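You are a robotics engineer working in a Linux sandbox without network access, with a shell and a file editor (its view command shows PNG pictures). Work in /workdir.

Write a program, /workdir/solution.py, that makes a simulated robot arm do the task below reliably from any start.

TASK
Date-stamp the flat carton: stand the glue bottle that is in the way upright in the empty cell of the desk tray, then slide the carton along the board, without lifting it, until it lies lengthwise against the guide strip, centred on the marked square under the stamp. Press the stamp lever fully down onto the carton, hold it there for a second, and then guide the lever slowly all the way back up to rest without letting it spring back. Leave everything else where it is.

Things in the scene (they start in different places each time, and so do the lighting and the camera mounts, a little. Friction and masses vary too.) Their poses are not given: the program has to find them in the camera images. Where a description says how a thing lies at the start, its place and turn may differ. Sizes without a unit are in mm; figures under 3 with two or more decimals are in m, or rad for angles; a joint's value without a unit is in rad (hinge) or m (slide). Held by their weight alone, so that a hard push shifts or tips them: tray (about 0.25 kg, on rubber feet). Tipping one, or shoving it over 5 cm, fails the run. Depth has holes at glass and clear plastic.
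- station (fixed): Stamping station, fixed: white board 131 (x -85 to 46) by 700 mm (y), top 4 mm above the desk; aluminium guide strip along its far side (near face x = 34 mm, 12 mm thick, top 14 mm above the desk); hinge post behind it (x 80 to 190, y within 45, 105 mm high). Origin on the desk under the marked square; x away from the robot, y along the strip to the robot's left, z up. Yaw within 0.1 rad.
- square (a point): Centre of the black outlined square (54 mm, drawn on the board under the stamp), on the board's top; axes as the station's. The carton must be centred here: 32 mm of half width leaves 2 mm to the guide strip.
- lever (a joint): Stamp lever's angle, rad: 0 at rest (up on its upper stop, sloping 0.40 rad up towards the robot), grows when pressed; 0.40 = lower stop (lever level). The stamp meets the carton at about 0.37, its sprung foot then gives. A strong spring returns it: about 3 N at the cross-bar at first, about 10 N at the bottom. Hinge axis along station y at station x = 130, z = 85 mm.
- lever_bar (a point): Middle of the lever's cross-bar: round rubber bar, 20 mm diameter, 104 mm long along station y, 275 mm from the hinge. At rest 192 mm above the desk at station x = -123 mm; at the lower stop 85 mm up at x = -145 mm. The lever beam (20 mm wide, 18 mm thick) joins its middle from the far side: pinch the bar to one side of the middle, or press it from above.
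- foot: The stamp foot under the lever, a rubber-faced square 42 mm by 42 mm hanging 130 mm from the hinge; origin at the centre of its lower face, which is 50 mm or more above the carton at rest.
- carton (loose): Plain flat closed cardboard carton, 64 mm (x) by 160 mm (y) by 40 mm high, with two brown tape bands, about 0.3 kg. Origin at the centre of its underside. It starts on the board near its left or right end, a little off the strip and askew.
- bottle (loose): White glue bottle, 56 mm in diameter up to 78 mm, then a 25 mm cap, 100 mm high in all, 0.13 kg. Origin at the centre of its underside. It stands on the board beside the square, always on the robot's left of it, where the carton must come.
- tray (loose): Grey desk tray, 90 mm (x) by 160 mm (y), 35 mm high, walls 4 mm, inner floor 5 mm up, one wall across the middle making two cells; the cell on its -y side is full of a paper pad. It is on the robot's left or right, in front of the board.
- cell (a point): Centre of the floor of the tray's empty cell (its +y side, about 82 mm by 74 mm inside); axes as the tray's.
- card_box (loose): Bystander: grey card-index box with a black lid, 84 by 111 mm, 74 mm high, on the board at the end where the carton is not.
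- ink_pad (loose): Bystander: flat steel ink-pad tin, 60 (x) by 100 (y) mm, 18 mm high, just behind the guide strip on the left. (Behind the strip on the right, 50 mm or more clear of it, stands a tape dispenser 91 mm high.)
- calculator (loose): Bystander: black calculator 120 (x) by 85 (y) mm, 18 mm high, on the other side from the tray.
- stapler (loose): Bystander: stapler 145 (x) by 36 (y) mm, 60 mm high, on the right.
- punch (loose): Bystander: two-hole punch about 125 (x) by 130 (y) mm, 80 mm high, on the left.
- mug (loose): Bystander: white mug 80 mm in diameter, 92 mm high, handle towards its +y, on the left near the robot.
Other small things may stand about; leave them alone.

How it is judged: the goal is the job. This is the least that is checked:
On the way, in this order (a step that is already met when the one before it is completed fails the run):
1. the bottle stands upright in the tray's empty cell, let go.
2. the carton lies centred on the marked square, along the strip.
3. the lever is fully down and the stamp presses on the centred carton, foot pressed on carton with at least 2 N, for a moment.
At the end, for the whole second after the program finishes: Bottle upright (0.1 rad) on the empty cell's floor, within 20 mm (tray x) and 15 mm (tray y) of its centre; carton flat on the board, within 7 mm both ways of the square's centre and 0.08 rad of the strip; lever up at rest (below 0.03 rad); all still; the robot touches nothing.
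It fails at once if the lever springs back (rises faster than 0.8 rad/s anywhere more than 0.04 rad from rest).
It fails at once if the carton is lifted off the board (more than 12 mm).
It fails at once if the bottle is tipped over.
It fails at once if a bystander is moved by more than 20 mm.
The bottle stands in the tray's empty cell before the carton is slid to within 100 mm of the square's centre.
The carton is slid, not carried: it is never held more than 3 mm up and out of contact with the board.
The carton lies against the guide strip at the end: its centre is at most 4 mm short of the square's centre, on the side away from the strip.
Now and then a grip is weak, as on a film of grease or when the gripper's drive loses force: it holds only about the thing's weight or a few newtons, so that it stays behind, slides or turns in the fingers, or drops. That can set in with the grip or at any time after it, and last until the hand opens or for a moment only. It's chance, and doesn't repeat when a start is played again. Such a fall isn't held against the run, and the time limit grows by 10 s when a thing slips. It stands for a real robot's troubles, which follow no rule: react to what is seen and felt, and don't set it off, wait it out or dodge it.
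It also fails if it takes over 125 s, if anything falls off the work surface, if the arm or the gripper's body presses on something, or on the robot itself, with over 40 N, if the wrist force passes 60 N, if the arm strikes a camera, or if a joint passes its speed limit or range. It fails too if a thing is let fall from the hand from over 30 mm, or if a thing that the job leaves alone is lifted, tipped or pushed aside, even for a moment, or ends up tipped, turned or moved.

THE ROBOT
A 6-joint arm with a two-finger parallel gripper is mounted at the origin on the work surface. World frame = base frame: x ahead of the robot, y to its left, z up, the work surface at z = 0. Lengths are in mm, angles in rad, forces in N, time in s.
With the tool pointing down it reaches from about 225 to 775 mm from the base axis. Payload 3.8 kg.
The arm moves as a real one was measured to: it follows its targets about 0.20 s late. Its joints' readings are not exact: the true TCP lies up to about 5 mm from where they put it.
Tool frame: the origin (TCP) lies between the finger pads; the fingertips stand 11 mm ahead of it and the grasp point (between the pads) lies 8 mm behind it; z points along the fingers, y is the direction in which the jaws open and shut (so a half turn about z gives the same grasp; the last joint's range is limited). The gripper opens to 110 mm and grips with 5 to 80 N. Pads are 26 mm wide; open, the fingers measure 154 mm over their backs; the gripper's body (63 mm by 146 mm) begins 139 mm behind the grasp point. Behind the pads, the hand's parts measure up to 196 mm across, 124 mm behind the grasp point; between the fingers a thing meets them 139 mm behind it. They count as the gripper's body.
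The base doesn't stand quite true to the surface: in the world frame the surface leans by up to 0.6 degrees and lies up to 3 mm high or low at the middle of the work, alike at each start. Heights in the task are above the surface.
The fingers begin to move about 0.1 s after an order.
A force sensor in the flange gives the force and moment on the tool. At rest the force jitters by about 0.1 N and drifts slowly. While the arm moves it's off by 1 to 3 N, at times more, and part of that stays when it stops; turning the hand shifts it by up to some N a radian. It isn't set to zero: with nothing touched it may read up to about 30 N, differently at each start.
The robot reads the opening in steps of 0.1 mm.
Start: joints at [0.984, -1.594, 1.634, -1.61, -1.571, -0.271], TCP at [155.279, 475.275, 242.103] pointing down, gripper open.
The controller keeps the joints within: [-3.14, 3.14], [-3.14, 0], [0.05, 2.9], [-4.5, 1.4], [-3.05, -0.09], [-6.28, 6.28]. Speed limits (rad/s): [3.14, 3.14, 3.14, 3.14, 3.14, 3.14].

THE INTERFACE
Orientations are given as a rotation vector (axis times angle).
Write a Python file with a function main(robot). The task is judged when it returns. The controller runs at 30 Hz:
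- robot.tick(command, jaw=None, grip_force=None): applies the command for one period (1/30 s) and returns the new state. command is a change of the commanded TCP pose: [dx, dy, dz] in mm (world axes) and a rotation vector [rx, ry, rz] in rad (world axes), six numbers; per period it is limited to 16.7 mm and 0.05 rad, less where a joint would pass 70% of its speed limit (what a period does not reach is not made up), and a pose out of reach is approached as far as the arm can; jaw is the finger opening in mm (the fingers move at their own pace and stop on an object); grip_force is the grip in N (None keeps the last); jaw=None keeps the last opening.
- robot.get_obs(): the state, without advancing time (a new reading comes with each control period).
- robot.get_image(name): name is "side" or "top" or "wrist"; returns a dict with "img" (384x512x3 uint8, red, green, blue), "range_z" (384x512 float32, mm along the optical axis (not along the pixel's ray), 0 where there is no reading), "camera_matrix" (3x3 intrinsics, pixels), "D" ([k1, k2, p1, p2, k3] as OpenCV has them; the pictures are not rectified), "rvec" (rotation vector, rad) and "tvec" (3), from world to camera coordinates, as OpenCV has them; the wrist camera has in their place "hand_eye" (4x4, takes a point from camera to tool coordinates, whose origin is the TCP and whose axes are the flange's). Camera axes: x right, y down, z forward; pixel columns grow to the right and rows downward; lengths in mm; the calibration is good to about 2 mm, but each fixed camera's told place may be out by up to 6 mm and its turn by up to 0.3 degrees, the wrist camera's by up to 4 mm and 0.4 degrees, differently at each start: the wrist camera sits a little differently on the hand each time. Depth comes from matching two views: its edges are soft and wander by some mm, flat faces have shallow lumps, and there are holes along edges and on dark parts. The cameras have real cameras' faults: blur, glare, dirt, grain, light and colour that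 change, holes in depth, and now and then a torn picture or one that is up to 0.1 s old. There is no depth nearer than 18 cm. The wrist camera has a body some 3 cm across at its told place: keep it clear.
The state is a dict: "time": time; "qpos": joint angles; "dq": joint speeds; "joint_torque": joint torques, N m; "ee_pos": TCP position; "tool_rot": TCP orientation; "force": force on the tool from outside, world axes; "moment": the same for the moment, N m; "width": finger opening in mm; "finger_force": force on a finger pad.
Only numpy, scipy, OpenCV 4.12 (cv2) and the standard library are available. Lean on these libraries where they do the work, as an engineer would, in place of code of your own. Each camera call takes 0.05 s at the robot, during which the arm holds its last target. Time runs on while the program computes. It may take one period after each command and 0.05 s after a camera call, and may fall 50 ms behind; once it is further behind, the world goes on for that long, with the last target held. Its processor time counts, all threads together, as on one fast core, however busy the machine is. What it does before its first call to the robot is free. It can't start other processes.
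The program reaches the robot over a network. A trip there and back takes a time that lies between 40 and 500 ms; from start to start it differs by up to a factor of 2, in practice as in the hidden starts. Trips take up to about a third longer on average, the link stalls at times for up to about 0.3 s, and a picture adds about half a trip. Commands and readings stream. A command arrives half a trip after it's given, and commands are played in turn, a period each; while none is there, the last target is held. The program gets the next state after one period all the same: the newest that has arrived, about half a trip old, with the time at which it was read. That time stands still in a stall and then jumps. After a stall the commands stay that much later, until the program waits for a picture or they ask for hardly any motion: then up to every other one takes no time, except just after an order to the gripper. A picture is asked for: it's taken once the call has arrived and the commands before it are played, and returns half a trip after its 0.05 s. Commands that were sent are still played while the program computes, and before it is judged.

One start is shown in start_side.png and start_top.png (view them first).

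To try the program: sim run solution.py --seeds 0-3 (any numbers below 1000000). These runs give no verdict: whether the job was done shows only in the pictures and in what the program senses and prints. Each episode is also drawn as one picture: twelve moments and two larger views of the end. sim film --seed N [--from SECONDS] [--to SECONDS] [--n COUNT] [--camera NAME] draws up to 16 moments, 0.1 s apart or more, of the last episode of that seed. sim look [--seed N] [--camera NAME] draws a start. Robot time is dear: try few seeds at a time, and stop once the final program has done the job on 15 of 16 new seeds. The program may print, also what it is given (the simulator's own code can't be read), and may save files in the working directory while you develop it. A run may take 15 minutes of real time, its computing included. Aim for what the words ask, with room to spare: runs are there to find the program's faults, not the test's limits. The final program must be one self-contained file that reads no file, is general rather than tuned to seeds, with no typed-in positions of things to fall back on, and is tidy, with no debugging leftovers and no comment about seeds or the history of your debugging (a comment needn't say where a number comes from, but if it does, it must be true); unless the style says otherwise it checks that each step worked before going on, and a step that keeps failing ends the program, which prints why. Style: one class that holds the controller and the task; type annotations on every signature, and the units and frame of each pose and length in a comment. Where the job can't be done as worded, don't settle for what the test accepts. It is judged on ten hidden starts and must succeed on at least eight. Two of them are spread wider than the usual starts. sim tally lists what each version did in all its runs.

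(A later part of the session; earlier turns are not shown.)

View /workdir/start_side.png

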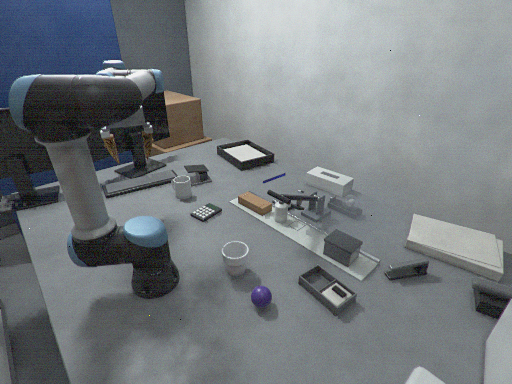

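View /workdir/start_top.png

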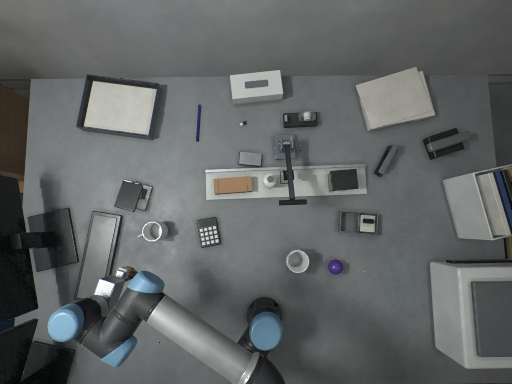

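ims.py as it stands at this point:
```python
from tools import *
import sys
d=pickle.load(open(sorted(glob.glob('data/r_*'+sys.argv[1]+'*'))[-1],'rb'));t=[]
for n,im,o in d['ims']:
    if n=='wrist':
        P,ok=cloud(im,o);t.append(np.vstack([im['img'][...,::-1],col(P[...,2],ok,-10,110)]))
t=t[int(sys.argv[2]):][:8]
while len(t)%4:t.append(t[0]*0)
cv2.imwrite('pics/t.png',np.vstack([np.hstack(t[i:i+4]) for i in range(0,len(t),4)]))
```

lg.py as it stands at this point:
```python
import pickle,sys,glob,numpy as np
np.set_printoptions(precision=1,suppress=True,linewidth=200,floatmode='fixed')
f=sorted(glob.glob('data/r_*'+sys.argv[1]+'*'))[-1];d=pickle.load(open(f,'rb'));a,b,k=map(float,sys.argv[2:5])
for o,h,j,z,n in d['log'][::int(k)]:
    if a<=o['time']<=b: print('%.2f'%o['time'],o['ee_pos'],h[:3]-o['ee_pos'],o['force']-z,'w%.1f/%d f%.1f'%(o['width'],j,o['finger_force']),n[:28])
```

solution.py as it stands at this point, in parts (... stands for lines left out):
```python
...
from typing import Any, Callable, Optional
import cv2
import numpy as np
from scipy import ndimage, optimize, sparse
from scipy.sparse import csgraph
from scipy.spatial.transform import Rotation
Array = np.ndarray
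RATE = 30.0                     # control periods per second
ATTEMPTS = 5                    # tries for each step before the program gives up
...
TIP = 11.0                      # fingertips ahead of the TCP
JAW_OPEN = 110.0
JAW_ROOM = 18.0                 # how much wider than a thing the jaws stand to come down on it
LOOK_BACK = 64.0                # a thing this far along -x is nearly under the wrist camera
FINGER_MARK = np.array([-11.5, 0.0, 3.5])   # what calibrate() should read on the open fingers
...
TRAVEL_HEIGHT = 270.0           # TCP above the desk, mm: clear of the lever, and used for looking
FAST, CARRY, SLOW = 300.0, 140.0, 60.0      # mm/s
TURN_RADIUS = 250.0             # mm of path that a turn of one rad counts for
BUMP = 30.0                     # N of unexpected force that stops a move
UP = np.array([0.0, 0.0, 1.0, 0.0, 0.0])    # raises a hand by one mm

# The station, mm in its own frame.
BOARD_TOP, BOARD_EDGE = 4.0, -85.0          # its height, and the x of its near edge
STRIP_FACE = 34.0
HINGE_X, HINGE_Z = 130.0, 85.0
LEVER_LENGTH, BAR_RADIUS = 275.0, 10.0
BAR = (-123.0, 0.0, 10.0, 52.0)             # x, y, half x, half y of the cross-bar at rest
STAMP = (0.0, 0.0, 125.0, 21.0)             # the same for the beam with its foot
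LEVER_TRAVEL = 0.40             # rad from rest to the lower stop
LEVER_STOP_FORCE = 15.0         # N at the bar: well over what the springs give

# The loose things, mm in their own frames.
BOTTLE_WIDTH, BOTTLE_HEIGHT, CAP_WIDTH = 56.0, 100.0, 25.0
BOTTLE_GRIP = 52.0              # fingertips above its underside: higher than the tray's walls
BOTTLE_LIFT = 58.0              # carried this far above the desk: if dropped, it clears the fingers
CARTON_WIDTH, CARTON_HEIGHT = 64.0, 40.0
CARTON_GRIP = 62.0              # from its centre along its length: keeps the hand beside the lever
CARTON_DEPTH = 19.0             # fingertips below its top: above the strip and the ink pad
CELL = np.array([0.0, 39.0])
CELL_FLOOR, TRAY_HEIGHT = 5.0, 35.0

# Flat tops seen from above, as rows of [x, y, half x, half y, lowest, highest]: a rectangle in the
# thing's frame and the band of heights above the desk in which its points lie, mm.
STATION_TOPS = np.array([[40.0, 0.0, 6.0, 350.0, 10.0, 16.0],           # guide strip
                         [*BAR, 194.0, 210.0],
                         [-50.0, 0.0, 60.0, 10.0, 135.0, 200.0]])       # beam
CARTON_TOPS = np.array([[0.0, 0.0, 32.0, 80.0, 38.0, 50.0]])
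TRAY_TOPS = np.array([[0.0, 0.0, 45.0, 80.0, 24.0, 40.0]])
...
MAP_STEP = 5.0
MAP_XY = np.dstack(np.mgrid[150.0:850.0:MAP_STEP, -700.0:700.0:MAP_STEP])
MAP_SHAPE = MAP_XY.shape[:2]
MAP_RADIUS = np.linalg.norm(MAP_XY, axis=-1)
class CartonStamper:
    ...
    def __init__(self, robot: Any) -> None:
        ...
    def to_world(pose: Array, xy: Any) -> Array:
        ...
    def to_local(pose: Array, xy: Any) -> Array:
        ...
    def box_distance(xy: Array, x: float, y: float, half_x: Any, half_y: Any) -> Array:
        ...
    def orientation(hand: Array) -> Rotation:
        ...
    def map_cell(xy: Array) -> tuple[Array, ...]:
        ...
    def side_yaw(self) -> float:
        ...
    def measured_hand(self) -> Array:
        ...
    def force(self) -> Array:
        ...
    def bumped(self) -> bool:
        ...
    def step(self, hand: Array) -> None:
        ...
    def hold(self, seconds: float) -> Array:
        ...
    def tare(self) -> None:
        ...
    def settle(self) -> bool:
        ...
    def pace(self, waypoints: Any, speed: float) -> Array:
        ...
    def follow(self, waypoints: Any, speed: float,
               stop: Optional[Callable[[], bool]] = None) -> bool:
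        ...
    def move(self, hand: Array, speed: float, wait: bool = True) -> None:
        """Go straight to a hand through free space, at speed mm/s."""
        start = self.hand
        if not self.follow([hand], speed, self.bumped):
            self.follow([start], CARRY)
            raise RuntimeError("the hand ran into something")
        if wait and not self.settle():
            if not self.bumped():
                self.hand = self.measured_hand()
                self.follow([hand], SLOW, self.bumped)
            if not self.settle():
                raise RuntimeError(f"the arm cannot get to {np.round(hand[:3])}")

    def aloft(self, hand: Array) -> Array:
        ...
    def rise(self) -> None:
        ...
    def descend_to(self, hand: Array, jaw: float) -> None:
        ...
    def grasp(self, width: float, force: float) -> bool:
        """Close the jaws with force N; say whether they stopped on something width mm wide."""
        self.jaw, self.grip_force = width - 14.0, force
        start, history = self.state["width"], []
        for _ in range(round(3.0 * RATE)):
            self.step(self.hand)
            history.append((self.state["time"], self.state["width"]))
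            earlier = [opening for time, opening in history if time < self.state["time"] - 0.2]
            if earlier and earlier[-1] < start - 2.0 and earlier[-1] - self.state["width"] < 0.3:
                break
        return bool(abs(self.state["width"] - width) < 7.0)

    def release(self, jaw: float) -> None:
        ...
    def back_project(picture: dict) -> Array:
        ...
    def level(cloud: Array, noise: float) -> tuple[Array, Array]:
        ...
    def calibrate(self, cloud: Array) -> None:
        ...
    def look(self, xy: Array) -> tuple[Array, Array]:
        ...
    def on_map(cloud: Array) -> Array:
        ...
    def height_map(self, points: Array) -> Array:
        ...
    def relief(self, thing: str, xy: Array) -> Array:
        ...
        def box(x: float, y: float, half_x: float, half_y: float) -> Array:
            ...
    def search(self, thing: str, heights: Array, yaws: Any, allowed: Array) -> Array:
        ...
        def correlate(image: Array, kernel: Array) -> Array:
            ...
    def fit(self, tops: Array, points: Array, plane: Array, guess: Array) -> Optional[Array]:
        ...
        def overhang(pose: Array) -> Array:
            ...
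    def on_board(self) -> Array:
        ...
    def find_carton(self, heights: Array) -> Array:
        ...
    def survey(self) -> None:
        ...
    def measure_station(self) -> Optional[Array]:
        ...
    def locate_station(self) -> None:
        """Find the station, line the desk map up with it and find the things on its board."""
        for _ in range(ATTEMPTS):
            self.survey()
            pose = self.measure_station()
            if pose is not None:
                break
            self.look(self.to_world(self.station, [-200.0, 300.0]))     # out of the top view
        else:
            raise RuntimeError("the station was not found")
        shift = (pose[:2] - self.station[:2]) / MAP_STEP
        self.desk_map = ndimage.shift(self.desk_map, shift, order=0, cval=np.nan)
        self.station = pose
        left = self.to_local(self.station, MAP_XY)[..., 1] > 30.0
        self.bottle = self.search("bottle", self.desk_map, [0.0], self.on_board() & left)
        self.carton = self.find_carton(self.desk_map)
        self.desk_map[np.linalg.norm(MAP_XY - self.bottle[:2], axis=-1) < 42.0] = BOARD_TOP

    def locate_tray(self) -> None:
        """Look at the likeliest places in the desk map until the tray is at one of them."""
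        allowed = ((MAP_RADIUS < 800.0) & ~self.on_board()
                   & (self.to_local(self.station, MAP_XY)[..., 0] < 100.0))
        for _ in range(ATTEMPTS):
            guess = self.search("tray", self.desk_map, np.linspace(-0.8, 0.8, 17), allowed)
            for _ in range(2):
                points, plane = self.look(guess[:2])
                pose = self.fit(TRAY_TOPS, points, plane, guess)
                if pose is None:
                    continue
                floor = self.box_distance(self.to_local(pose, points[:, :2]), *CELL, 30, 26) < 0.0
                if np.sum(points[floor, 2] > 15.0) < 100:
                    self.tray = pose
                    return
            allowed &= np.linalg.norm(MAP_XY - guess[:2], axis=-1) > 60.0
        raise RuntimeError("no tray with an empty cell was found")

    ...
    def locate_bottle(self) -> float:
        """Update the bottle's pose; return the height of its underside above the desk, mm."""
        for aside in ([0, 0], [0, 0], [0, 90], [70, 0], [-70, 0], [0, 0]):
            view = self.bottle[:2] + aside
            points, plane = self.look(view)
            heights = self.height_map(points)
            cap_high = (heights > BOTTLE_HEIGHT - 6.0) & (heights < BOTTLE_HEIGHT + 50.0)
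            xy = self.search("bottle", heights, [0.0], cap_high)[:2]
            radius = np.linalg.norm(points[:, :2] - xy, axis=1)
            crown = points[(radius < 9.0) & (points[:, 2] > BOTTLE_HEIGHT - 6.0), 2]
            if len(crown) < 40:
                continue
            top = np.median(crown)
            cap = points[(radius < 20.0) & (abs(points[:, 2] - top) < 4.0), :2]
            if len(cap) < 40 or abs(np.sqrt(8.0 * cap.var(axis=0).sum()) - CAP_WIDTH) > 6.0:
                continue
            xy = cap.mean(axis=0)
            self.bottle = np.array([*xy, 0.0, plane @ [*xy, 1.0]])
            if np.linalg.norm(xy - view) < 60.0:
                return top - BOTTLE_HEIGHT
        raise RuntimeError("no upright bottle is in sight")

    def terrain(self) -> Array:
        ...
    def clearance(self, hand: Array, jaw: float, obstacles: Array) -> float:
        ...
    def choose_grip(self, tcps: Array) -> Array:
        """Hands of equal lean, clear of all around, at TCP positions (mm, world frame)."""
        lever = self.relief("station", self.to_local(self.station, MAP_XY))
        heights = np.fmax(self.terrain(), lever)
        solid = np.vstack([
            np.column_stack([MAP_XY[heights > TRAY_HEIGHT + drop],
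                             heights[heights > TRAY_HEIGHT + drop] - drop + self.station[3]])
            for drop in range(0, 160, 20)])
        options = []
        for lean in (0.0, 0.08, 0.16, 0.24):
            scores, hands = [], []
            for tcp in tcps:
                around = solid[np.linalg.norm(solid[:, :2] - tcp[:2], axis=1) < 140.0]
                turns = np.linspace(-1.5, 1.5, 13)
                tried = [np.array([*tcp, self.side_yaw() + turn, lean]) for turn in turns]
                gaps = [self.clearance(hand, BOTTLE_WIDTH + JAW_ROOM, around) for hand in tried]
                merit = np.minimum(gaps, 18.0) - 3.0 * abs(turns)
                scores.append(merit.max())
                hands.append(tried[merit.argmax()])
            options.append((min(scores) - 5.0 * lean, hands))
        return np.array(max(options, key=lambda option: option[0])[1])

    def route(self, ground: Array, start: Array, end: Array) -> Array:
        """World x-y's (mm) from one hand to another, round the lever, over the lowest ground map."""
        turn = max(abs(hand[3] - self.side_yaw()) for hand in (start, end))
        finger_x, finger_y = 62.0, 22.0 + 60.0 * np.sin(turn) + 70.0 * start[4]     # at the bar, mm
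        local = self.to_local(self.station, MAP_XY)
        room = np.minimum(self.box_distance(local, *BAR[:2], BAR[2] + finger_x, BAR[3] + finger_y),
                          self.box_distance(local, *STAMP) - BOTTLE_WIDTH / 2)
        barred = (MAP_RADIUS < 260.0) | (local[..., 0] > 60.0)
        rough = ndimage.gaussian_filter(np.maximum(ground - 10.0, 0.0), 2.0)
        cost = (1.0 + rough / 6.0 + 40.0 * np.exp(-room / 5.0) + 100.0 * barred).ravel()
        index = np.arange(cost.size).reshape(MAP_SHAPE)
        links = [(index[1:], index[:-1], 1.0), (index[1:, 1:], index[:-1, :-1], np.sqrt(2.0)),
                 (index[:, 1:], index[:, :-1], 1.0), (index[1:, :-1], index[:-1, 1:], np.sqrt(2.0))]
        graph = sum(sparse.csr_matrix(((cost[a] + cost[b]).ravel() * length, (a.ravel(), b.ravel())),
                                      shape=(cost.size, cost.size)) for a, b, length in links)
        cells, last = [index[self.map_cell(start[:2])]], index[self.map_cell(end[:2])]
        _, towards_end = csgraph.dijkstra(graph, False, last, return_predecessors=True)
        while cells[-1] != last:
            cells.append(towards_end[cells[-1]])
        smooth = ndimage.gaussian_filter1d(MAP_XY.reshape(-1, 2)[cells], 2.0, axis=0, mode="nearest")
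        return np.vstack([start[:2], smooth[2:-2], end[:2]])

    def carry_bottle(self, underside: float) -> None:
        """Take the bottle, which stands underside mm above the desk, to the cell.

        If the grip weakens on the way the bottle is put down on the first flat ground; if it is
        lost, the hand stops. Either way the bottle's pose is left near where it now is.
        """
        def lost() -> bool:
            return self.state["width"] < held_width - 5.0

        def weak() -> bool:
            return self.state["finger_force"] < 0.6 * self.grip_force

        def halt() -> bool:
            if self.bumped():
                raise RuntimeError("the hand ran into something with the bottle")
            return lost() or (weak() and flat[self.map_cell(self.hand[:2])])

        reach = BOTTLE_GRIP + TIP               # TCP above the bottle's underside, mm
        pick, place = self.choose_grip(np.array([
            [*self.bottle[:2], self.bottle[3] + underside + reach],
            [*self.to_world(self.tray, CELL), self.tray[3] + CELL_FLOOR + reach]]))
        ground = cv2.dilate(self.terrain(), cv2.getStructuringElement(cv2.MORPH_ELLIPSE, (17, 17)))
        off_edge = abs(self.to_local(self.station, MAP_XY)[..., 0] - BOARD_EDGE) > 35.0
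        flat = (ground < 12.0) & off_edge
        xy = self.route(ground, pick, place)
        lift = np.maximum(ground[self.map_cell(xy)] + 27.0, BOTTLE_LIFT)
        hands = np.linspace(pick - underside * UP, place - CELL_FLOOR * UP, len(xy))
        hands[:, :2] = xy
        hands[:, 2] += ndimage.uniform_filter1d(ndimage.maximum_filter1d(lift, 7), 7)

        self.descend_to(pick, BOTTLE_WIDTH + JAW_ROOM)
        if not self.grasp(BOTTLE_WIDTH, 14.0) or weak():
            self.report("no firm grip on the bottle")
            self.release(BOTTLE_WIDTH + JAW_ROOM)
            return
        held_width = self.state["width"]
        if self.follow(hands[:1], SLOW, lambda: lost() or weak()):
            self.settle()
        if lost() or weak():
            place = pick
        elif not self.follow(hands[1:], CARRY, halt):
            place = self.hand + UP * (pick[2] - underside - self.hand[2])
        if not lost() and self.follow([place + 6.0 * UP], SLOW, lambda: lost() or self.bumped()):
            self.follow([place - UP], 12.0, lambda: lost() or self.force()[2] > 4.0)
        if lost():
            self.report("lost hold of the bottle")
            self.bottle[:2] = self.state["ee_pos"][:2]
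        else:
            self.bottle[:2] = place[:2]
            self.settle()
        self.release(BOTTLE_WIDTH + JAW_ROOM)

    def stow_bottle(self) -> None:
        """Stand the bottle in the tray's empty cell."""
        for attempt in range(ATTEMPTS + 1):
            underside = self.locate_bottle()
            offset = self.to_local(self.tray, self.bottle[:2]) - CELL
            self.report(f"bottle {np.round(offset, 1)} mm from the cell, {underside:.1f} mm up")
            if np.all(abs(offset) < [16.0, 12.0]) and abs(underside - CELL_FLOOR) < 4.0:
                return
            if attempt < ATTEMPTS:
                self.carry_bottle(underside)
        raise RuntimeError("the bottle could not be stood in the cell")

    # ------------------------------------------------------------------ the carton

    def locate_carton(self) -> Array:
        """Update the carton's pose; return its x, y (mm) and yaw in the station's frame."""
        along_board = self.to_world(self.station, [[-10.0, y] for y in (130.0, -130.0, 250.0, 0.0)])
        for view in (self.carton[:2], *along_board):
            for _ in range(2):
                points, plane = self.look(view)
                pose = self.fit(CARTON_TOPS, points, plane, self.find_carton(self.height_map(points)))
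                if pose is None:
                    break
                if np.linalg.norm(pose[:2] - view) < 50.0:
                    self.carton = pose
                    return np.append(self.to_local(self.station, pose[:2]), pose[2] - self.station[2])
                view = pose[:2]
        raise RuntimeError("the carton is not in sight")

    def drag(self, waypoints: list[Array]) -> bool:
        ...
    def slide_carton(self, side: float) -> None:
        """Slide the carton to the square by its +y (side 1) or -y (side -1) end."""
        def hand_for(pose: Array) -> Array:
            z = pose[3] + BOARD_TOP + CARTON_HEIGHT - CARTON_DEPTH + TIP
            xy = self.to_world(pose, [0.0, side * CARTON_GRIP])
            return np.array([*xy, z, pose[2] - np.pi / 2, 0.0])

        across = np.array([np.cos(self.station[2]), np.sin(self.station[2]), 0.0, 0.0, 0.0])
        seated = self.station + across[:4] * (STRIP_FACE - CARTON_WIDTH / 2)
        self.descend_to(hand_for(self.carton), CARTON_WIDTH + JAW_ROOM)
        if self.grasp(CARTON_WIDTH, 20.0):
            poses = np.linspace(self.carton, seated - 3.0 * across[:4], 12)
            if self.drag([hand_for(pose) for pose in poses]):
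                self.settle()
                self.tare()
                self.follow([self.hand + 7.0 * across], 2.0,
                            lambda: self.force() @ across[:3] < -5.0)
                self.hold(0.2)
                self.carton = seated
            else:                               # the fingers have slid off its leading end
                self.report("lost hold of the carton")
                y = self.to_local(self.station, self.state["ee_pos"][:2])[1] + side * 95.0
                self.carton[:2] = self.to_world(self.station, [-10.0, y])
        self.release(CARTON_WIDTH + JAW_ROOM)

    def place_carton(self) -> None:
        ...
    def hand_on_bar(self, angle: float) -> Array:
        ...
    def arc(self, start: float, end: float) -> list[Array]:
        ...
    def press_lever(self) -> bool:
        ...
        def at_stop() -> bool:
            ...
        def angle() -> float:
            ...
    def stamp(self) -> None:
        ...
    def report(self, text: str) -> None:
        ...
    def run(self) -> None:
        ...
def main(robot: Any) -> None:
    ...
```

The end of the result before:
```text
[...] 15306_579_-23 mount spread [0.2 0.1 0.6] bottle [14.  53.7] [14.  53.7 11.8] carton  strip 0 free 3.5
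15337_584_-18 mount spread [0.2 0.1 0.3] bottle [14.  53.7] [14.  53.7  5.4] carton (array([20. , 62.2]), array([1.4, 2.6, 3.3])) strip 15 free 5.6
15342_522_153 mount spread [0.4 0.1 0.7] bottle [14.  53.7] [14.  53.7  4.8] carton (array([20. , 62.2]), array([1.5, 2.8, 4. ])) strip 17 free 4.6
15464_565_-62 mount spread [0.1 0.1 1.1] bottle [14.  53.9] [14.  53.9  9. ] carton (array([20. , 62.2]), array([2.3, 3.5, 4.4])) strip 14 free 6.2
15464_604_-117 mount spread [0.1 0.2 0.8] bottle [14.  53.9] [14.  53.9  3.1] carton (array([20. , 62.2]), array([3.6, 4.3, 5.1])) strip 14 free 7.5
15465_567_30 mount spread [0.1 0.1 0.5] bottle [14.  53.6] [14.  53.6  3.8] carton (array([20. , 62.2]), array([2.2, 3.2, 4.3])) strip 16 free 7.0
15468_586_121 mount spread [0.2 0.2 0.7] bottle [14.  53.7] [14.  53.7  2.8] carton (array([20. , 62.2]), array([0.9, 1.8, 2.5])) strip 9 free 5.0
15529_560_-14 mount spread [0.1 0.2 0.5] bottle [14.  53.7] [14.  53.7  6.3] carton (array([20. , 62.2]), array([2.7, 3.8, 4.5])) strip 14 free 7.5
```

```bash
cd /workdir; cat > fault.txt <<'E'

_tick=_Rec.tick
def _ftick(s,c,j=None,g=None):
    import sys
    f=sys._getframe(1);n=[]
    while f: n.append(f.f_code.co_name);f=f.f_back
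    k='bottle' if ('carry_bottle' in n and j==42 and 'grasp' not in n) else 'carton' if 'drag' in n else None
    s.cnt=getattr(s,'cnt',{'bottle':0,'carton':0})
    if k and k!=getattr(s,'k',None): s.cnt[k]+=1;s.i=0
    s.k=k;fake=None
    if k:
        s.i+=1
        for kk,num,a,b,mode in PLAN:
            if kk==k and num==s.cnt[k] and a<=s.i<b+16:
                if mode=='weak': g=5.
                else:
                    if s.i<b: j=59. if k=='bottle' else 67.
                    fake=(53.7,14.) if k=='bottle' else (62.2,20.)
    o=_tick(s,c,j,g)
    if fake and o['width']>fake[0]-1: o=dict(o,width=fake[0],finger_force=fake[1])
    return o
_Rec.tick=_ftick
E
(cat solution.py wrap.txt fault.txt; echo "PLAN=[('bottle',1,80,999,'weak'),('bottle',2,1,24,'slip'),('carton',1,25,82,'slip')]") > faultA.py
(cat solution.py wrap.txt fault.txt; echo "PLAN=[('bottle',1,105,112,'slip'),('carton',1,60,999,'slip')]") > faultB.py
sim run faultA.py --seeds 19; sim run faultB.py --seeds 20
```

```text
seed 19: ran (99.87 s, 1.94 s of it while the program computed)
  peaks (forces smoothed over 0.04 s; joint_speed as a share of its limit): {'wrist_N': 18.95, 'joint_speed': 0.34}
  printed:
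     10.2 s  bottle [ 136.8 -227.2] mm from the cell, 4.1 mm up
     22.5 s  bottle [ -10.1 -186. ] mm from the cell, 0.1 mm up
     28.1 s  lost hold of the bottle
     31.2 s  bottle [  -9.6 -186.2] mm from the cell, 0.1 mm up
     45.2 s  bottle [0.5 0.6] mm from the cell, 4.4 mm up
     47.4 s  carton at -29.4, 234.7 mm, 0.023 rad from the square
     63.8 s  carton at -4.3, 139.8 mm, 0.087 rad from the square
     76.7 s  carton at 1.7, 0.0 mm, 0.001 rad from the square
     89.6 s  lever held at 0.430 rad with 18.8 N
     98.2 s  carton at 0.5, -0.1 mm, 0.005 rad from the square
     98.2 s  done
    data/r_15737_592_88.pkl station [ 5.9201e+02  8.8590e+01 -6.0000e-02 -1.2900e+00] tray [ 4.2638e+02  3.6406e+02  7.0000e-02 -1.7000e-01] mount [1.5 2.8 0.8]
seed 19 drawn, picture: /workdir/pics/film_19_19.png
1 run
seed 20: ran (96.43 s, 2.19 s of it while the program computed)
  peaks (forces smoothed over 0.04 s; joint_speed as a share of its limit): {'wrist_N': 22.7, 'joint_speed': 0.34}
  printed:
     12.2 s  bottle [168.5 433.3] mm from the cell, 3.7 mm up
     20.5 s  lost hold of the bottle
     23.9 s  bottle [ -9.2 499.2] mm from the cell, 15.9 mm up
     39.4 s  bottle [-0.9 -1.7] mm from the cell, 4.5 mm up
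     43.2 s  carton at -27.3, 217.7 mm, 0.192 rad from the square
     60.5 s  carton at -1.3, 70.5 mm, 0.058 rad from the square
     73.5 s  carton at 2.2, -1.4 mm, 0.001 rad from the square
     85.8 s  lever held at 0.420 rad with 22.5 N
     94.6 s  carton at 0.8, -1.0 mm, 0.000 rad from the square
     94.6 s  done
    data/r_15850_557_95.pkl station [ 5.5712e+02  9.5020e+01  2.0000e-02 -1.7800e+00] tray [ 3.8588e+02 -3.3671e+02  6.0000e-02 -5.0800e+00] mount [1.  0.7 0.1]
seed 20 drawn, picture: /workdir/pics/film_20_20.png
1 run
```

```bash
cd /workdir; python3 ims.py 557_95 0; python3 lg.py 557_95 18.8 21.5 4
```

View /workdir/pics/t.png

```text
18.84 [524.2 172.6 127.5] [-51.7  33.2   2.2] [ 0.7 -0.4 -1.6] w53.7/42 f14.0 step<follow<carry_bottle<sto
18.98 [518.3 189.0 132.2] [-62.8  19.8  -9.6] [ 1.7  0.5 -1.7] w53.7/42 f14.0 step<follow<carry_bottle<sto
19.11 [506.4 199.0 133.5] [-68.9  11.0 -14.6] [ 0.6  0.3 -1.7] w53.7/42 f14.0 step<follow<carry_bottle<sto
19.25 [488.8 203.7 132.8] [-69.9   6.3 -13.9] [ 1.7  0.1 -2.6] w53.7/42 f14.0 step<follow<carry_bottle<sto
19.38 [472.7 206.2 128.6] [-72.5   3.8  -9.8] [ 0.0  0.2 -0.9] w53.7/42 f14.0 step<follow<carry_bottle<sto
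19.52 [454.2 208.7 122.6] [-72.6   1.3  -4.0] [ 0.6  0.9 -1.8] w53.7/42 f14.0 step<follow<carry_bottle<sto
19.65 [436.1 209.7 120.0] [-73.0  -0.9  -1.4] [ 0.3 -0.4 -2.4] w53.7/42 f14.0 step<follow<carry_bottle<sto
19.78 [417.6 210.0 119.2] [-71.0  -9.6  -0.7] [ 0.8 -0.6 -1.9] w53.7/59 f14.0 step<follow<carry_bottle<sto
19.91 [400.2 210.1 118.9] [-66.6 -23.0  -0.5] [ 0.3 -0.1 -1.3] w53.7/59 f14.0 step<follow<carry_bottle<sto
20.04 [381.6 209.9 118.8] [-55.7 -39.5  -0.5] [ 0.9  0.7 -1.7] w53.7/42 f14.0 step<follow<carry_bottle<sto
20.18 [363.5 207.0 118.7] [-38.5 -55.2  -0.5] [ 0.5  0.5 -2.2] w55.6/42 f0.4 step<follow<carry_bottle<sto
20.30 [348.6 199.2 118.8] [-23.6 -66.0  -0.7] [-0.3  1.7 -0.2] w58.8/42 f0.0 step<follow<carry_bottle<sto
20.44 [335.3 185.6 118.7] [-10.3 -71.1  -0.7] [-1.1  0.6 -0.3] w49.1/42 f0.0 step<follow<carry_bottle<sto
20.58 [328.3 168.3 118.6] [ -3.3 -53.7  -0.7] [-1.1  0.7 -0.8] w42.3/74 f0.0 step<release<carry_bottle<st
20.68 [326.4 154.9 118.4] [ -1.4 -40.3  -0.6] [-0.6 -0.8 -1.7] w42.0/74 f0.0 step<release<carry_bottle<st
20.85 [325.6 131.9 118.2] [ -0.6 -17.4  -0.4] [-1.2 -0.1 -0.5] w42.0/74 f0.0 step<release<carry_bottle<st
20.97 [325.3 120.9 118.1] [-0.3 -6.4 -0.2] [ 0.2 -0.7 -0.5] w51.1/74 f0.0 step<release<carry_bottle<st
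21.11 [325.1 116.2 117.9] [-0.1 -1.6  0.3] [ 0.5  0.4 -0.5] w72.7/74 f0.0 step<follow<rise<release
21.25 [325.0 114.9 117.9] [-0.0 -0.4  9.8] [ 0.3  0.6 -0.9] w74.0/74 f0.0 step<follow<rise<release
21.37 [325.0 114.7 117.8] [ 0.0 -0.1 31.7] [-0.0  0.2 -0.8] w74.0/74 f0.0 step<follow<rise<release
```

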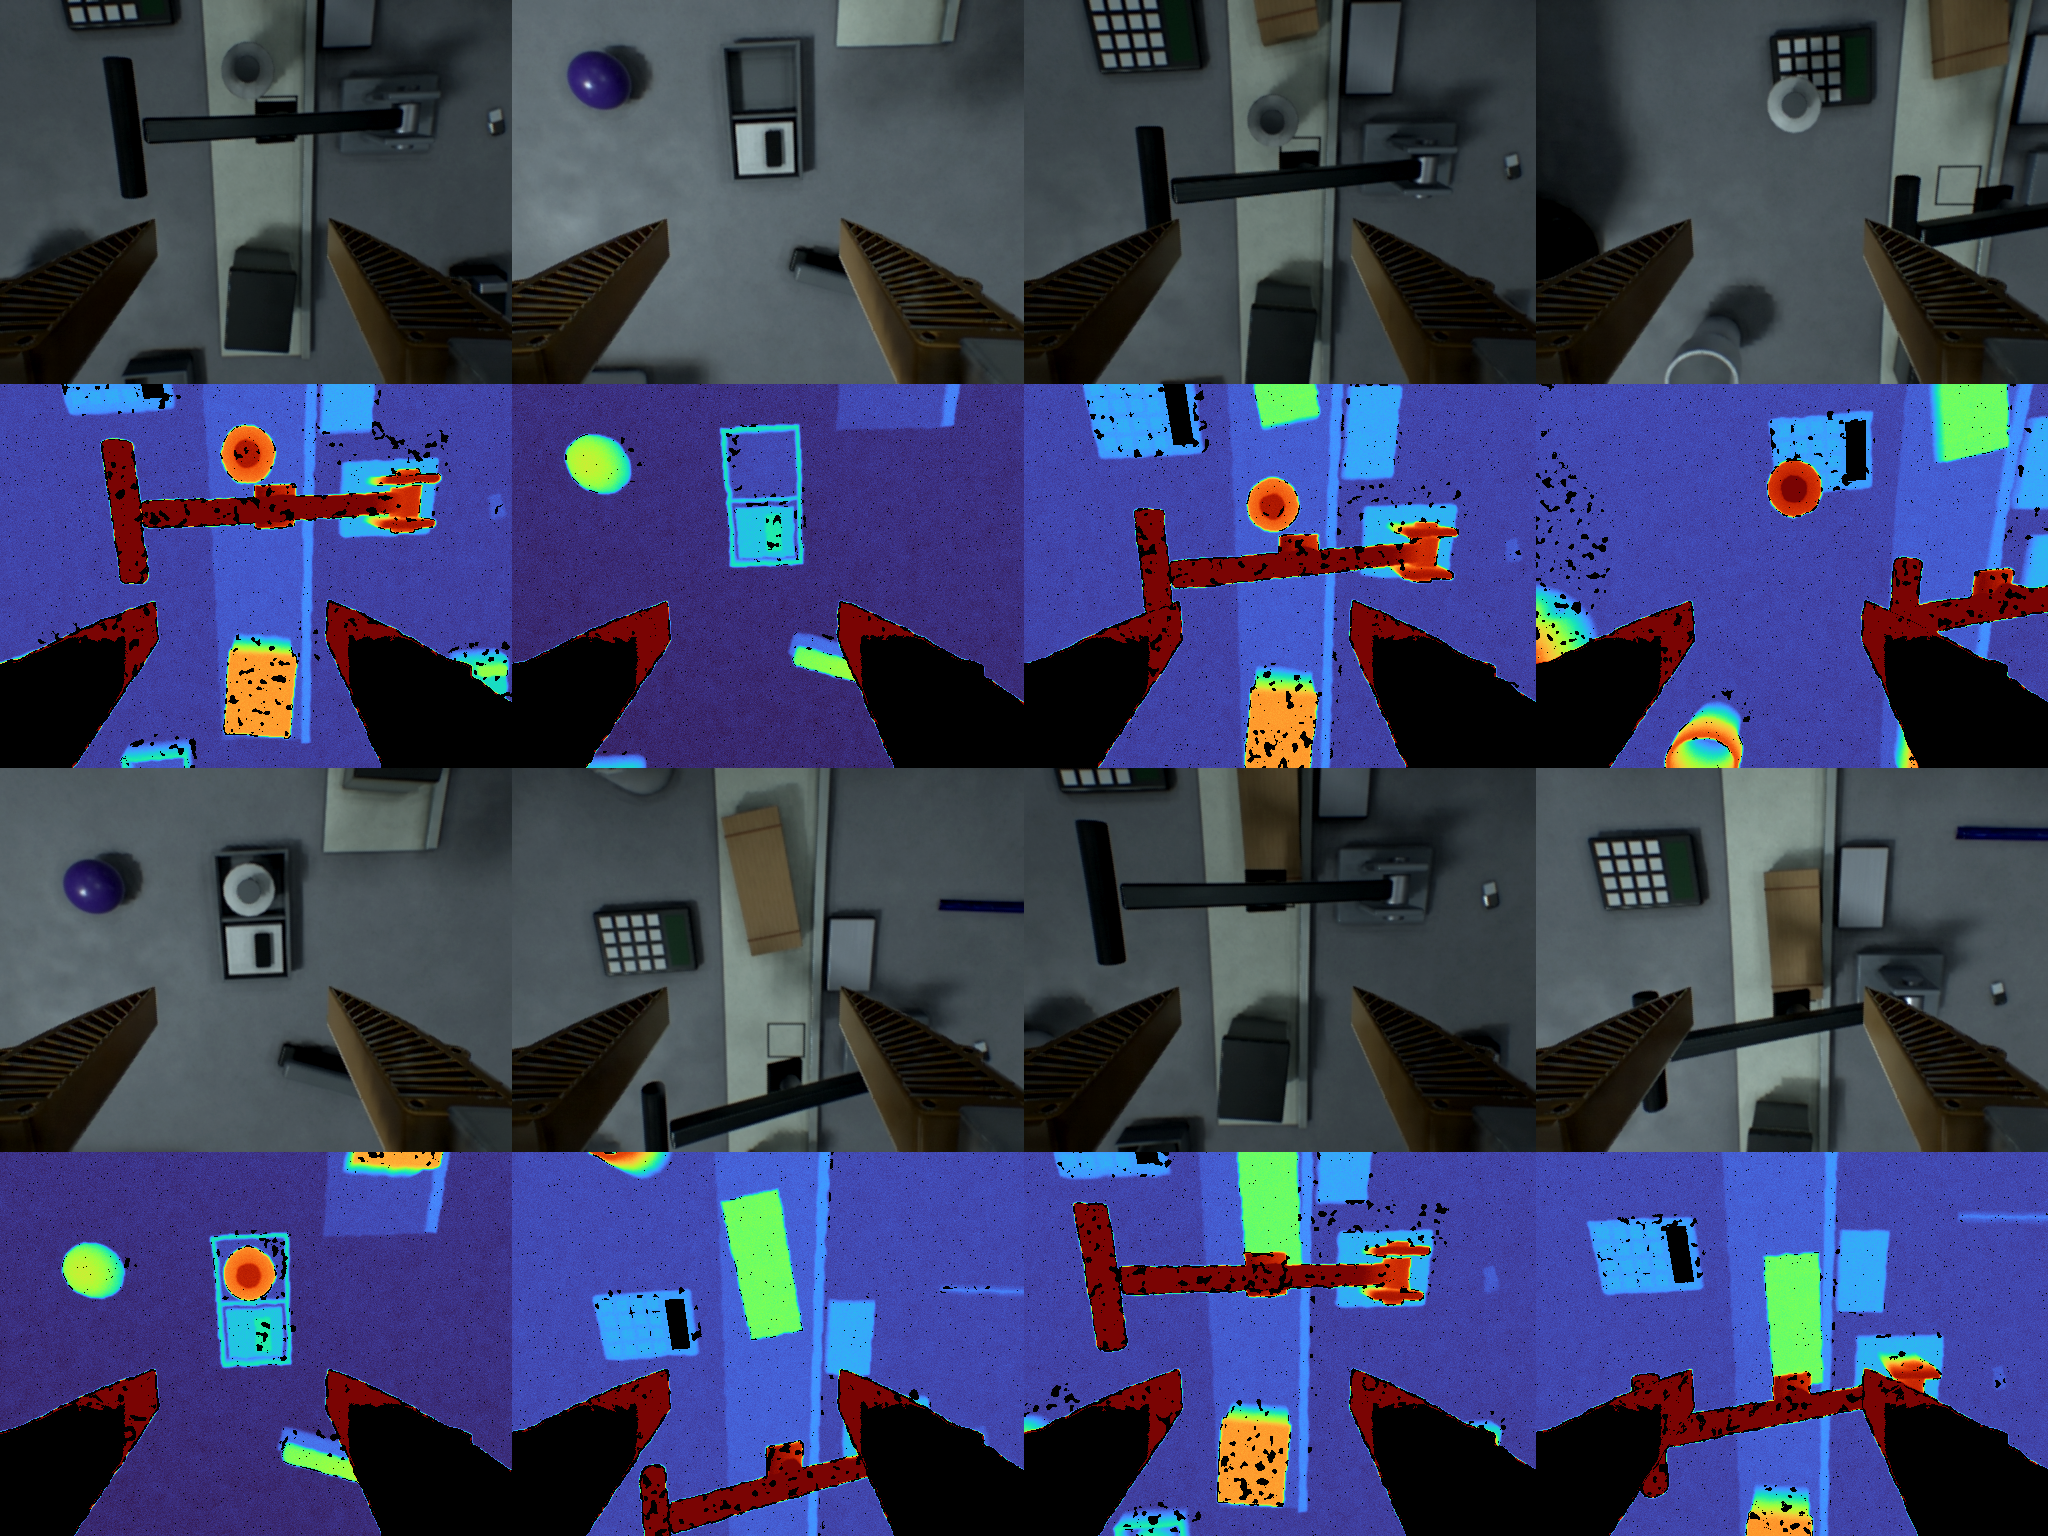

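```bash
cd /workdir; python3 - <<'E'
s=open('solution.py').read()
def rep(a,b):
    global s
    assert s.count(a)==1,a
    s=s.replace(a,b)
rep('''        finger_x, finger_y = 62.0, 22.0 + 60.0 * np.sin(turn) + 70.0 * start[4]     # at the bar, mm
        local = self.to_local(self.station, MAP_XY)
        room = np.minimum(self.box_distance(local, *BAR[:2], BAR[2] + finger_x, BAR[3] + finger_y),
                          self.box_distance(local, *STAMP) - BOTTLE_WIDTH / 2)
''','''        lean = 45.0 * start[4]                  # half the fingers' shift at the bar's height, mm
        keep_out = (BAR[0], -lean, BAR[2] + 62.0, BAR[3] + 22.0 + 60.0 * np.sin(turn) + lean)
        local = self.to_local(self.station, MAP_XY)
        room = np.minimum(self.box_distance(local, *keep_out),          # for the fingers, mm
                          self.box_distance(local, *STAMP) - BOTTLE_WIDTH / 2)
''')
rep('''        barred = (MAP_RADIUS < 260.0) | (local[..., 0] > 60.0)
''','''        barred = (MAP_RADIUS < 260.0) | (local[..., 0] > 60.0)  # by the base, behind the strip
''')
a=s.index("    def locate_carton(");b=s.index("    def drag(")
s=s[:a]+'''    def sight_carton(self, view: Array) -> Optional[Array]:
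        """The carton's pose as seen from over a world x-y (mm); None unless both ends show."""
        points, plane = self.look(view)
        return self.fit(CARTON_TOPS, points, plane, self.find_carton(self.height_map(points)))

    def locate_carton(self) -> Array:
        """Update the carton's pose; return its x, y (mm) and yaw in the station's frame."""
        along_board = self.to_world(self.station, [[-10.0, y] for y in (130.0, -130.0, 250.0, 0.0)])
        for view in (self.carton[:2], *along_board):
            pose = self.sight_carton(view)
            if pose is None:
                continue
            if np.linalg.norm(pose[:2] - view) > 50.0:      # a slanted view is less exact
                from_above = self.sight_carton(pose[:2])
                pose = pose if from_above is None else from_above
            self.carton = pose
            return np.append(self.to_local(self.station, pose[:2]), pose[2] - self.station[2])
        raise RuntimeError("the carton is not in sight")

'''+s[b:]
rep('''        for _ in range(ATTEMPTS):
            self.survey()
''','''        home = self.hand                        # out of the top camera's way
        for _ in range(ATTEMPTS):
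            self.survey()
''')
rep('''            self.look(self.to_world(self.station, [-200.0, 300.0]))     # out of the top view
''','''            self.move(self.aloft(home), FAST)
''')
rep('''        for aside in ([0, 0], [0, 0], [0, 90], [70, 0], [-70, 0], [0, 0]):
''','''        for aside in ([0, 0], [0, 0], [0, 90], [70, 0], [-70, 0], [0, 0]):  # mm, world axes
''')
rep('''        solid = np.vstack([
''','''        solid = np.vstack([                     # a column of points under every tall cell
''')
rep('''            if np.all(abs(offset) < [16.0, 12.0])''','''            if np.all(abs(offset) < [16.0, 12.0])''')
rep('''            offset = self.to_local(self.tray, self.bottle[:2]) - CELL
''','''            offset = self.to_local(self.tray, self.bottle[:2]) - CELL       # mm, tray axes
''')
rep('''        lift = np.maximum(ground[self.map_cell(xy)] + 27.0, BOTTLE_LIFT)
''','''        lift = np.maximum(ground[self.map_cell(xy)] + 27.0, BOTTLE_LIFT)    # mm above the desk
''')
rep('''        seated = self.station + across[:4] * (STRIP_FACE - CARTON_WIDTH / 2)
''','''        seated = self.station + across[:4] * (STRIP_FACE - CARTON_WIDTH / 2)    # its final pose
''')
rep('''                self.follow([self.hand + 7.0 * across], 2.0,
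''','''                self.follow([self.hand + 7.0 * across], 2.0,    # until the strip is felt
''')
rep('''            else:                               # the fingers have slid off its leading end
''','''            else:                               # most likely just behind the fingers
''')
rep('''            if not self.bumped():
                self.hand = self.measured_hand()
''','''            if not self.bumped():               # the arm fell short of its commands: make it up
                self.hand = self.measured_hand()
''')
rep('''        self.jaw, self.grip_force = width - 14.0, force
''','''        self.jaw, self.grip_force = width - 14.0, force     # no further: don't chase a thing out
''')
rep("CELL = np.array([0.0, 39.0])\n","CELL = np.array([0.0, 39.0])    # centre of the tray's empty cell\n")
rep("STRIP_FACE = 34.0\n","STRIP_FACE = 34.0               # x of the guide strip's near face\n")
open('solution.py','w').write(s)
E
awk 'length>100{print FILENAME": "FNR": "length}' solution.py; python3 off4.py >/dev/null && sed -n '/the bottle$/,$p' solution.py | sed -n '1,400p'
```

```text
solution.py: 304: 101
solution.py: 511: 101
solution.py: 524: 101
solution.py: 530: 101
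    # ------------------------------------------------------------------ the bottle

    def locate_bottle(self) -> float:
        """Update the bottle's pose; return the height of its underside above the desk, mm."""
        for aside in ([0, 0], [0, 0], [0, 90], [70, 0], [-70, 0], [0, 0]):  # mm, world axes
            view = self.bottle[:2] + aside
            points, plane = self.look(view)
            heights = self.height_map(points)
            cap_high = (heights > BOTTLE_HEIGHT - 6.0) & (heights < BOTTLE_HEIGHT + 50.0)
            xy = self.search("bottle", heights, [0.0], cap_high)[:2]
            radius = np.linalg.norm(points[:, :2] - xy, axis=1)
            crown = points[(radius < 9.0) & (points[:, 2] > BOTTLE_HEIGHT - 6.0), 2]
            if len(crown) < 40:
                continue
            top = np.median(crown)
            cap = points[(radius < 20.0) & (abs(points[:, 2] - top) < 4.0), :2]
            if len(cap) < 40 or abs(np.sqrt(8.0 * cap.var(axis=0).sum()) - CAP_WIDTH) > 6.0:
                continue
            xy = cap.mean(axis=0)
            self.bottle = np.array([*xy, 0.0, plane @ [*xy, 1.0]])
            if np.linalg.norm(xy - view) < 60.0:
                return top - BOTTLE_HEIGHT
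        raise RuntimeError("no upright bottle is in sight")

    def terrain(self) -> Array:
        """A map without gaps of what the bottle may pass over: all but the lever."""
        heights = ndimage.median_filter(np.nan_to_num(self.desk_map, nan=20.0), 3)
        local = self.to_local(self.station, MAP_XY)
        lever = np.minimum(self.box_distance(local, *BAR), self.box_distance(local, *STAMP))
        heights[lever < 20.0] = BOARD_TOP
        tray = self.box_distance(self.to_local(self.tray, MAP_XY), *TRAY_TOPS[0, :4])
        heights[tray < 3.0] = TRAY_HEIGHT
        return heights

    def clearance(self, hand: Array, jaw: float, obstacles: Array) -> float:
        """The gap (mm) from a hand with jaws jaw mm apart to obstacles (mm, world frame)."""
        local = self.orientation(hand).inv().apply(obstacles - hand[:3])
        back = TIP - local[:, 2]                # behind the fingertips
        span = jaw / 2 + np.interp(back, [0.0, 52.0, 143.0], [0.0, 22.0, 43.0])
        fingers = np.maximum(self.box_distance(local, 0.0, 0.0, 15.0, span), -back)
        body = np.maximum(self.box_distance(local, 0.0, 0.0, 32.0, 73.0), 158.0 - back)
        return float(np.minimum(fingers, body).min(initial=np.inf))

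    def choose_grip(self, tcps: Array) -> Array:
        """Hands of equal lean, clear of all around, at TCP positions (mm, world frame)."""
        lever = self.relief("station", self.to_local(self.station, MAP_XY))
        heights = np.fmax(self.terrain(), lever)
        solid = np.vstack([                     # a column of points under every tall cell
            np.column_stack([MAP_XY[heights > TRAY_HEIGHT + drop],
                             heights[heights > TRAY_HEIGHT + drop] - drop + self.station[3]])
            for drop in range(0, 160, 20)])
        options = []
        for lean in (0.0, 0.08, 0.16, 0.24):
            scores, hands = [], []
            for tcp in tcps:
                around = solid[np.linalg.norm(solid[:, :2] - tcp[:2], axis=1) < 140.0]
                turns = np.linspace(-1.5, 1.5, 13)
                tried = [np.array([*tcp, self.side_yaw() + turn, lean]) for turn in turns]
                gaps = [self.clearance(hand, BOTTLE_WIDTH + JAW_ROOM, around) for hand in tried]
                merit = np.minimum(gaps, 18.0) - 3.0 * abs(turns)
                scores.append(merit.max())
                hands.append(tried[merit.argmax()])
            options.append((min(scores) - 5.0 * lean, hands))
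        return np.array(max(options, key=lambda option: option[0])[1])

    def route(self, ground: Array, start: Array, end: Array) -> Array:
        """World x-y's (mm) from one hand to another, round the lever, over the lowest ground map."""
        turn = max(abs(hand[3] - self.side_yaw()) for hand in (start, end))
        lean = 45.0 * start[4]                  # half the fingers' shift at the bar's height, mm
        keep_out = (BAR[0], -lean, BAR[2] + 62.0, BAR[3] + 22.0 + 60.0 * np.sin(turn) + lean)
        local = self.to_local(self.station, MAP_XY)
        room = np.minimum(self.box_distance(local, *keep_out),          # for the fingers, mm
                          self.box_distance(local, *STAMP) - BOTTLE_WIDTH / 2)
        barred = (MAP_RADIUS < 260.0) | (local[..., 0] > 60.0)  # by the base, behind the strip
        rough = ndimage.gaussian_filter(np.maximum(ground - 10.0, 0.0), 2.0)
        cost = (1.0 + rough / 6.0 + 40.0 * np.exp(-room / 5.0) + 100.0 * barred).ravel()
        index = np.arange(cost.size).reshape(MAP_SHAPE)
        links = [(index[1:], index[:-1], 1.0), (index[1:, 1:], index[:-1, :-1], np.sqrt(2.0)),
                 (index[:, 1:], index[:, :-1], 1.0), (index[1:, :-1], index[:-1, 1:], np.sqrt(2.0))]
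        graph = sum(sparse.csr_matrix(((cost[a] + cost[b]).ravel() * length, (a.ravel(), b.ravel())),
                                      shape=(cost.size, cost.size)) for a, b, length in links)
        cells, last = [index[self.map_cell(start[:2])]], index[self.map_cell(end[:2])]
        _, towards_end = csgraph.dijkstra(graph, False, last, return_predecessors=True)
        while cells[-1] != last:
            cells.append(towards_end[cells[-1]])
        smooth = ndimage.gaussian_filter1d(MAP_XY.reshape(-1, 2)[cells], 2.0, axis=0, mode="nearest")
        return np.vstack([start[:2], smooth[2:-2], end[:2]])

    def carry_bottle(self, underside: float) -> None:
        """Take the bottle, which stands underside mm above the desk, to the cell.

        If the grip weakens on the way the bottle is put down on the first flat ground; if it is
        lost, the hand stops. Either way the bottle's pose is left near where it now is.
        """
        def lost() -> bool:
            return self.state["width"] < held_width - 5.0

        def weak() -> bool:
            return self.state["finger_force"] < 0.6 * self.grip_force

        def halt() -> bool:
            if self.bumped():
                raise RuntimeError("the hand ran into something with the bottle")
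            return lost() or (weak() and flat[self.map_cell(self.hand[:2])])

        reach = BOTTLE_GRIP + TIP               # TCP above the bottle's underside, mm
        pick, place = self.choose_grip(np.array([
            [*self.bottle[:2], self.bottle[3] + underside + reach],
            [*self.to_world(self.tray, CELL), self.tray[3] + CELL_FLOOR + reach]]))
        ground = cv2.dilate(self.terrain(), cv2.getStructuringElement(cv2.MORPH_ELLIPSE, (17, 17)))
        off_edge = abs(self.to_local(self.station, MAP_XY)[..., 0] - BOARD_EDGE) > 35.0
        flat = (ground < 12.0) & off_edge
        xy = self.route(ground, pick, place)
        lift = np.maximum(ground[self.map_cell(xy)] + 27.0, BOTTLE_LIFT)    # mm above the desk
        hands = np.linspace(pick - underside * UP, place - CELL_FLOOR * UP, len(xy))
        hands[:, :2] = xy
        hands[:, 2] += ndimage.uniform_filter1d(ndimage.maximum_filter1d(lift, 7), 7)

        self.descend_to(pick, BOTTLE_WIDTH + JAW_ROOM)
        if not self.grasp(BOTTLE_WIDTH, 14.0) or weak():
            self.report("no firm grip on the bottle")
            self.release(BOTTLE_WIDTH + JAW_ROOM)
            return
        held_width = self.state["width"]
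        if self.follow(hands[:1], SLOW, lambda: lost() or weak()):
            self.settle()
        if lost() or weak():
            place = pick
        elif not self.follow(hands[1:], CARRY, halt):
            place = self.hand + UP * (pick[2] - underside - self.hand[2])
        if not lost() and self.follow([place + 6.0 * UP], SLOW, lambda: lost() or self.bumped()):
            self.follow([place - UP], 12.0, lambda: lost() or self.force()[2] > 4.0)
        if lost():
            self.report("lost hold of the bottle")
            self.bottle[:2] = self.state["ee_pos"][:2]
        else:
            self.bottle[:2] = place[:2]
            self.settle()
        self.release(BOTTLE_WIDTH + JAW_ROOM)

    def stow_bottle(self) -> None:
        """Stand the bottle in the tray's empty cell."""
        for attempt in range(ATTEMPTS + 1):
            underside = self.locate_bottle()
            offset = self.to_local(self.tray, self.bottle[:2]) - CELL       # mm, tray axes
            self.report(f"bottle {np.round(offset, 1)} mm from the cell, {underside:.1f} mm up")
            if np.all(abs(offset) < [16.0, 12.0]) and abs(underside - CELL_FLOOR) < 4.0:
                return
            if attempt < ATTEMPTS:
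                self.carry_bottle(underside)
        raise RuntimeError("the bottle could not be stood in the cell")

    # ------------------------------------------------------------------ the carton

    def sight_carton(self, view: Array) -> Optional[Array]:
        """The carton's pose as seen from over a world x-y (mm); None unless both ends show."""
        points, plane = self.look(view)
        return self.fit(CARTON_TOPS, points, plane, self.find_carton(self.height_map(points)))

    def locate_carton(self) -> Array:
        """Update the carton's pose; return its x, y (mm) and yaw in the station's frame."""
        along_board = self.to_world(self.station, [[-10.0, y] for y in (130.0, -130.0, 250.0, 0.0)])
        for view in (self.carton[:2], *along_board):
            pose = self.sight_carton(view)
            if pose is None:
                continue
            if np.linalg.norm(pose[:2] - view) > 50.0:      # a slanted view is less exact
                from_above = self.sight_carton(pose[:2])
                pose = pose if from_above is None else from_above
            self.carton = pose
            return np.append(self.to_local(self.station, pose[:2]), pose[2] - self.station[2])
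        raise RuntimeError("the carton is not in sight")

    def drag(self, waypoints: list[Array]) -> bool:
        """Move the held carton through hands, bearing lightly on the board; False if it is lost."""
        sink = 0.4                              # mm below the planned height
        for hand in self.pace(waypoints, 80.0):
            sink = np.clip(sink + 0.06 * (3.0 - self.force()[2]) / RATE, -3.0, 3.0)
            self.step(hand - sink * UP)
            if self.bumped() or self.state["width"] < CARTON_WIDTH - 9.0:
                return False
        return True

    def slide_carton(self, side: float) -> None:
        """Slide the carton to the square by its +y (side 1) or -y (side -1) end."""
        def hand_for(pose: Array) -> Array:
            z = pose[3] + BOARD_TOP + CARTON_HEIGHT - CARTON_DEPTH + TIP
            xy = self.to_world(pose, [0.0, side * CARTON_GRIP])
            return np.array([*xy, z, pose[2] - np.pi / 2, 0.0])

        across = np.array([np.cos(self.station[2]), np.sin(self.station[2]), 0.0, 0.0, 0.0])
        seated = self.station + across[:4] * (STRIP_FACE - CARTON_WIDTH / 2)    # its final pose
        self.descend_to(hand_for(self.carton), CARTON_WIDTH + JAW_ROOM)
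        if self.grasp(CARTON_WIDTH, 20.0):
            poses = np.linspace(self.carton, seated - 3.0 * across[:4], 12)
            if self.drag([hand_for(pose) for pose in poses]):
                self.settle()
                self.tare()
                self.follow([self.hand + 7.0 * across], 2.0,    # until the strip is felt
                            lambda: self.force() @ across[:3] < -5.0)
                self.hold(0.2)
                self.carton = seated
            else:                               # most likely just behind the fingers
                self.report("lost hold of the carton")
                y = self.to_local(self.station, self.state["ee_pos"][:2])[1] + side * 95.0
                self.carton[:2] = self.to_world(self.station, [-10.0, y])
        self.release(CARTON_WIDTH + JAW_ROOM)

    def place_carton(self) -> None:
        """Bring the carton against the strip, centred on the square."""
        for attempt in range(ATTEMPTS + 1):
            x, y, yaw = self.locate_carton()
            self.report(f"carton at {x:.1f}, {y:.1f} mm, {yaw:.3f} rad from the square")
            if x > -1.0 and abs(y) < 3.5 and abs(yaw) < 0.03:
                return
            if attempt < ATTEMPTS:
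                self.slide_carton(1.0 if y > 0.0 else -1.0)
        raise RuntimeError("the carton could not be slid onto the square")

    # ------------------------------------------------------------------ the lever

    def hand_on_bar(self, angle: float) -> Array:
        """The hand whose fingertips ride on top of the cross-bar at a lever angle (rad)."""
        slope = LEVER_TRAVEL - angle
        roll = BAR_RADIUS * (angle - LEVER_TRAVEL / 2)      # the bar turns under the fingertips
        xy = self.to_world(self.station, [HINGE_X - LEVER_LENGTH * np.cos(slope) - roll, 0.0])
        z = self.station[3] + HINGE_Z + LEVER_LENGTH * np.sin(slope) + BAR_RADIUS + TIP
        return np.array([*xy, z, self.station[2], 0.0])

    def arc(self, start: float, end: float) -> list[Array]:
        """Hands that follow the cross-bar between two lever angles (rad)."""
        return [self.hand_on_bar(angle) for angle in np.linspace(start, end, 20)[1:]]

    def press_lever(self) -> bool:
        """Press the bar down with a fingertip on each side of the beam, hold it, and ease it up.

        Says whether the lever was felt to rest on its lower stop throughout the hold.
        """
        def at_stop() -> bool:
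            return self.force()[2] > LEVER_STOP_FORCE

        def angle() -> float:
            rise = self.hand[2] - self.hand_on_bar(LEVER_TRAVEL)[2]
            return LEVER_TRAVEL - np.arcsin(rise / LEVER_LENGTH)

        clear, near_stop = -0.04, LEVER_TRAVEL - 0.03       # rad
        self.descend_to(self.hand_on_bar(clear), 60.0)
        stamped = False
        if self.follow(self.arc(clear, near_stop), 50.0, self.bumped):
            self.follow(self.arc(near_stop, LEVER_TRAVEL + 0.07), 4.0, at_stop)
            self.hold(0.5)
            force = min(self.hold(0.25)[2] for _ in range(7))
            self.report(f"lever held at {angle():.3f} rad with {force:.1f} N")
            stamped = force > LEVER_STOP_FORCE - 1.0 and angle() > LEVER_TRAVEL - 0.015
        self.follow(self.arc(angle(), clear), 40.0)
        self.rise()
        return stamped

    def stamp(self) -> None:
        """Stamp the carton, and check that the lever is back up and the carton still in place."""
        for _ in range(ATTEMPTS):
            stamped = self.press_lever()
            pose = self.measure_station()
            if pose is None:
                pose = self.measure_station()
            if pose is None:
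                raise RuntimeError("the lever is not seen back at rest")
            self.place_carton()
            if stamped:
                return
            self.station = pose
        raise RuntimeError("the lever could not be pressed to its stop")

    # ------------------------------------------------------------------ the job

    def report(self, text: str) -> None:
        """Print a line of progress."""
        print(f"{self.state['time']:5.1f} s  {text}")

    def run(self) -> None:
        """Do the job; if a step keeps failing, stop and say why."""
        try:
            self.locate_station()
            self.locate_tray()
            self.stow_bottle()
            self.place_carton()
            self.stamp()
            self.report("done")
        except RuntimeError as error:
            self.report(f"stopped: {error}")


def main(robot: Any) -> None:
    CartonStamper(robot).run()
```

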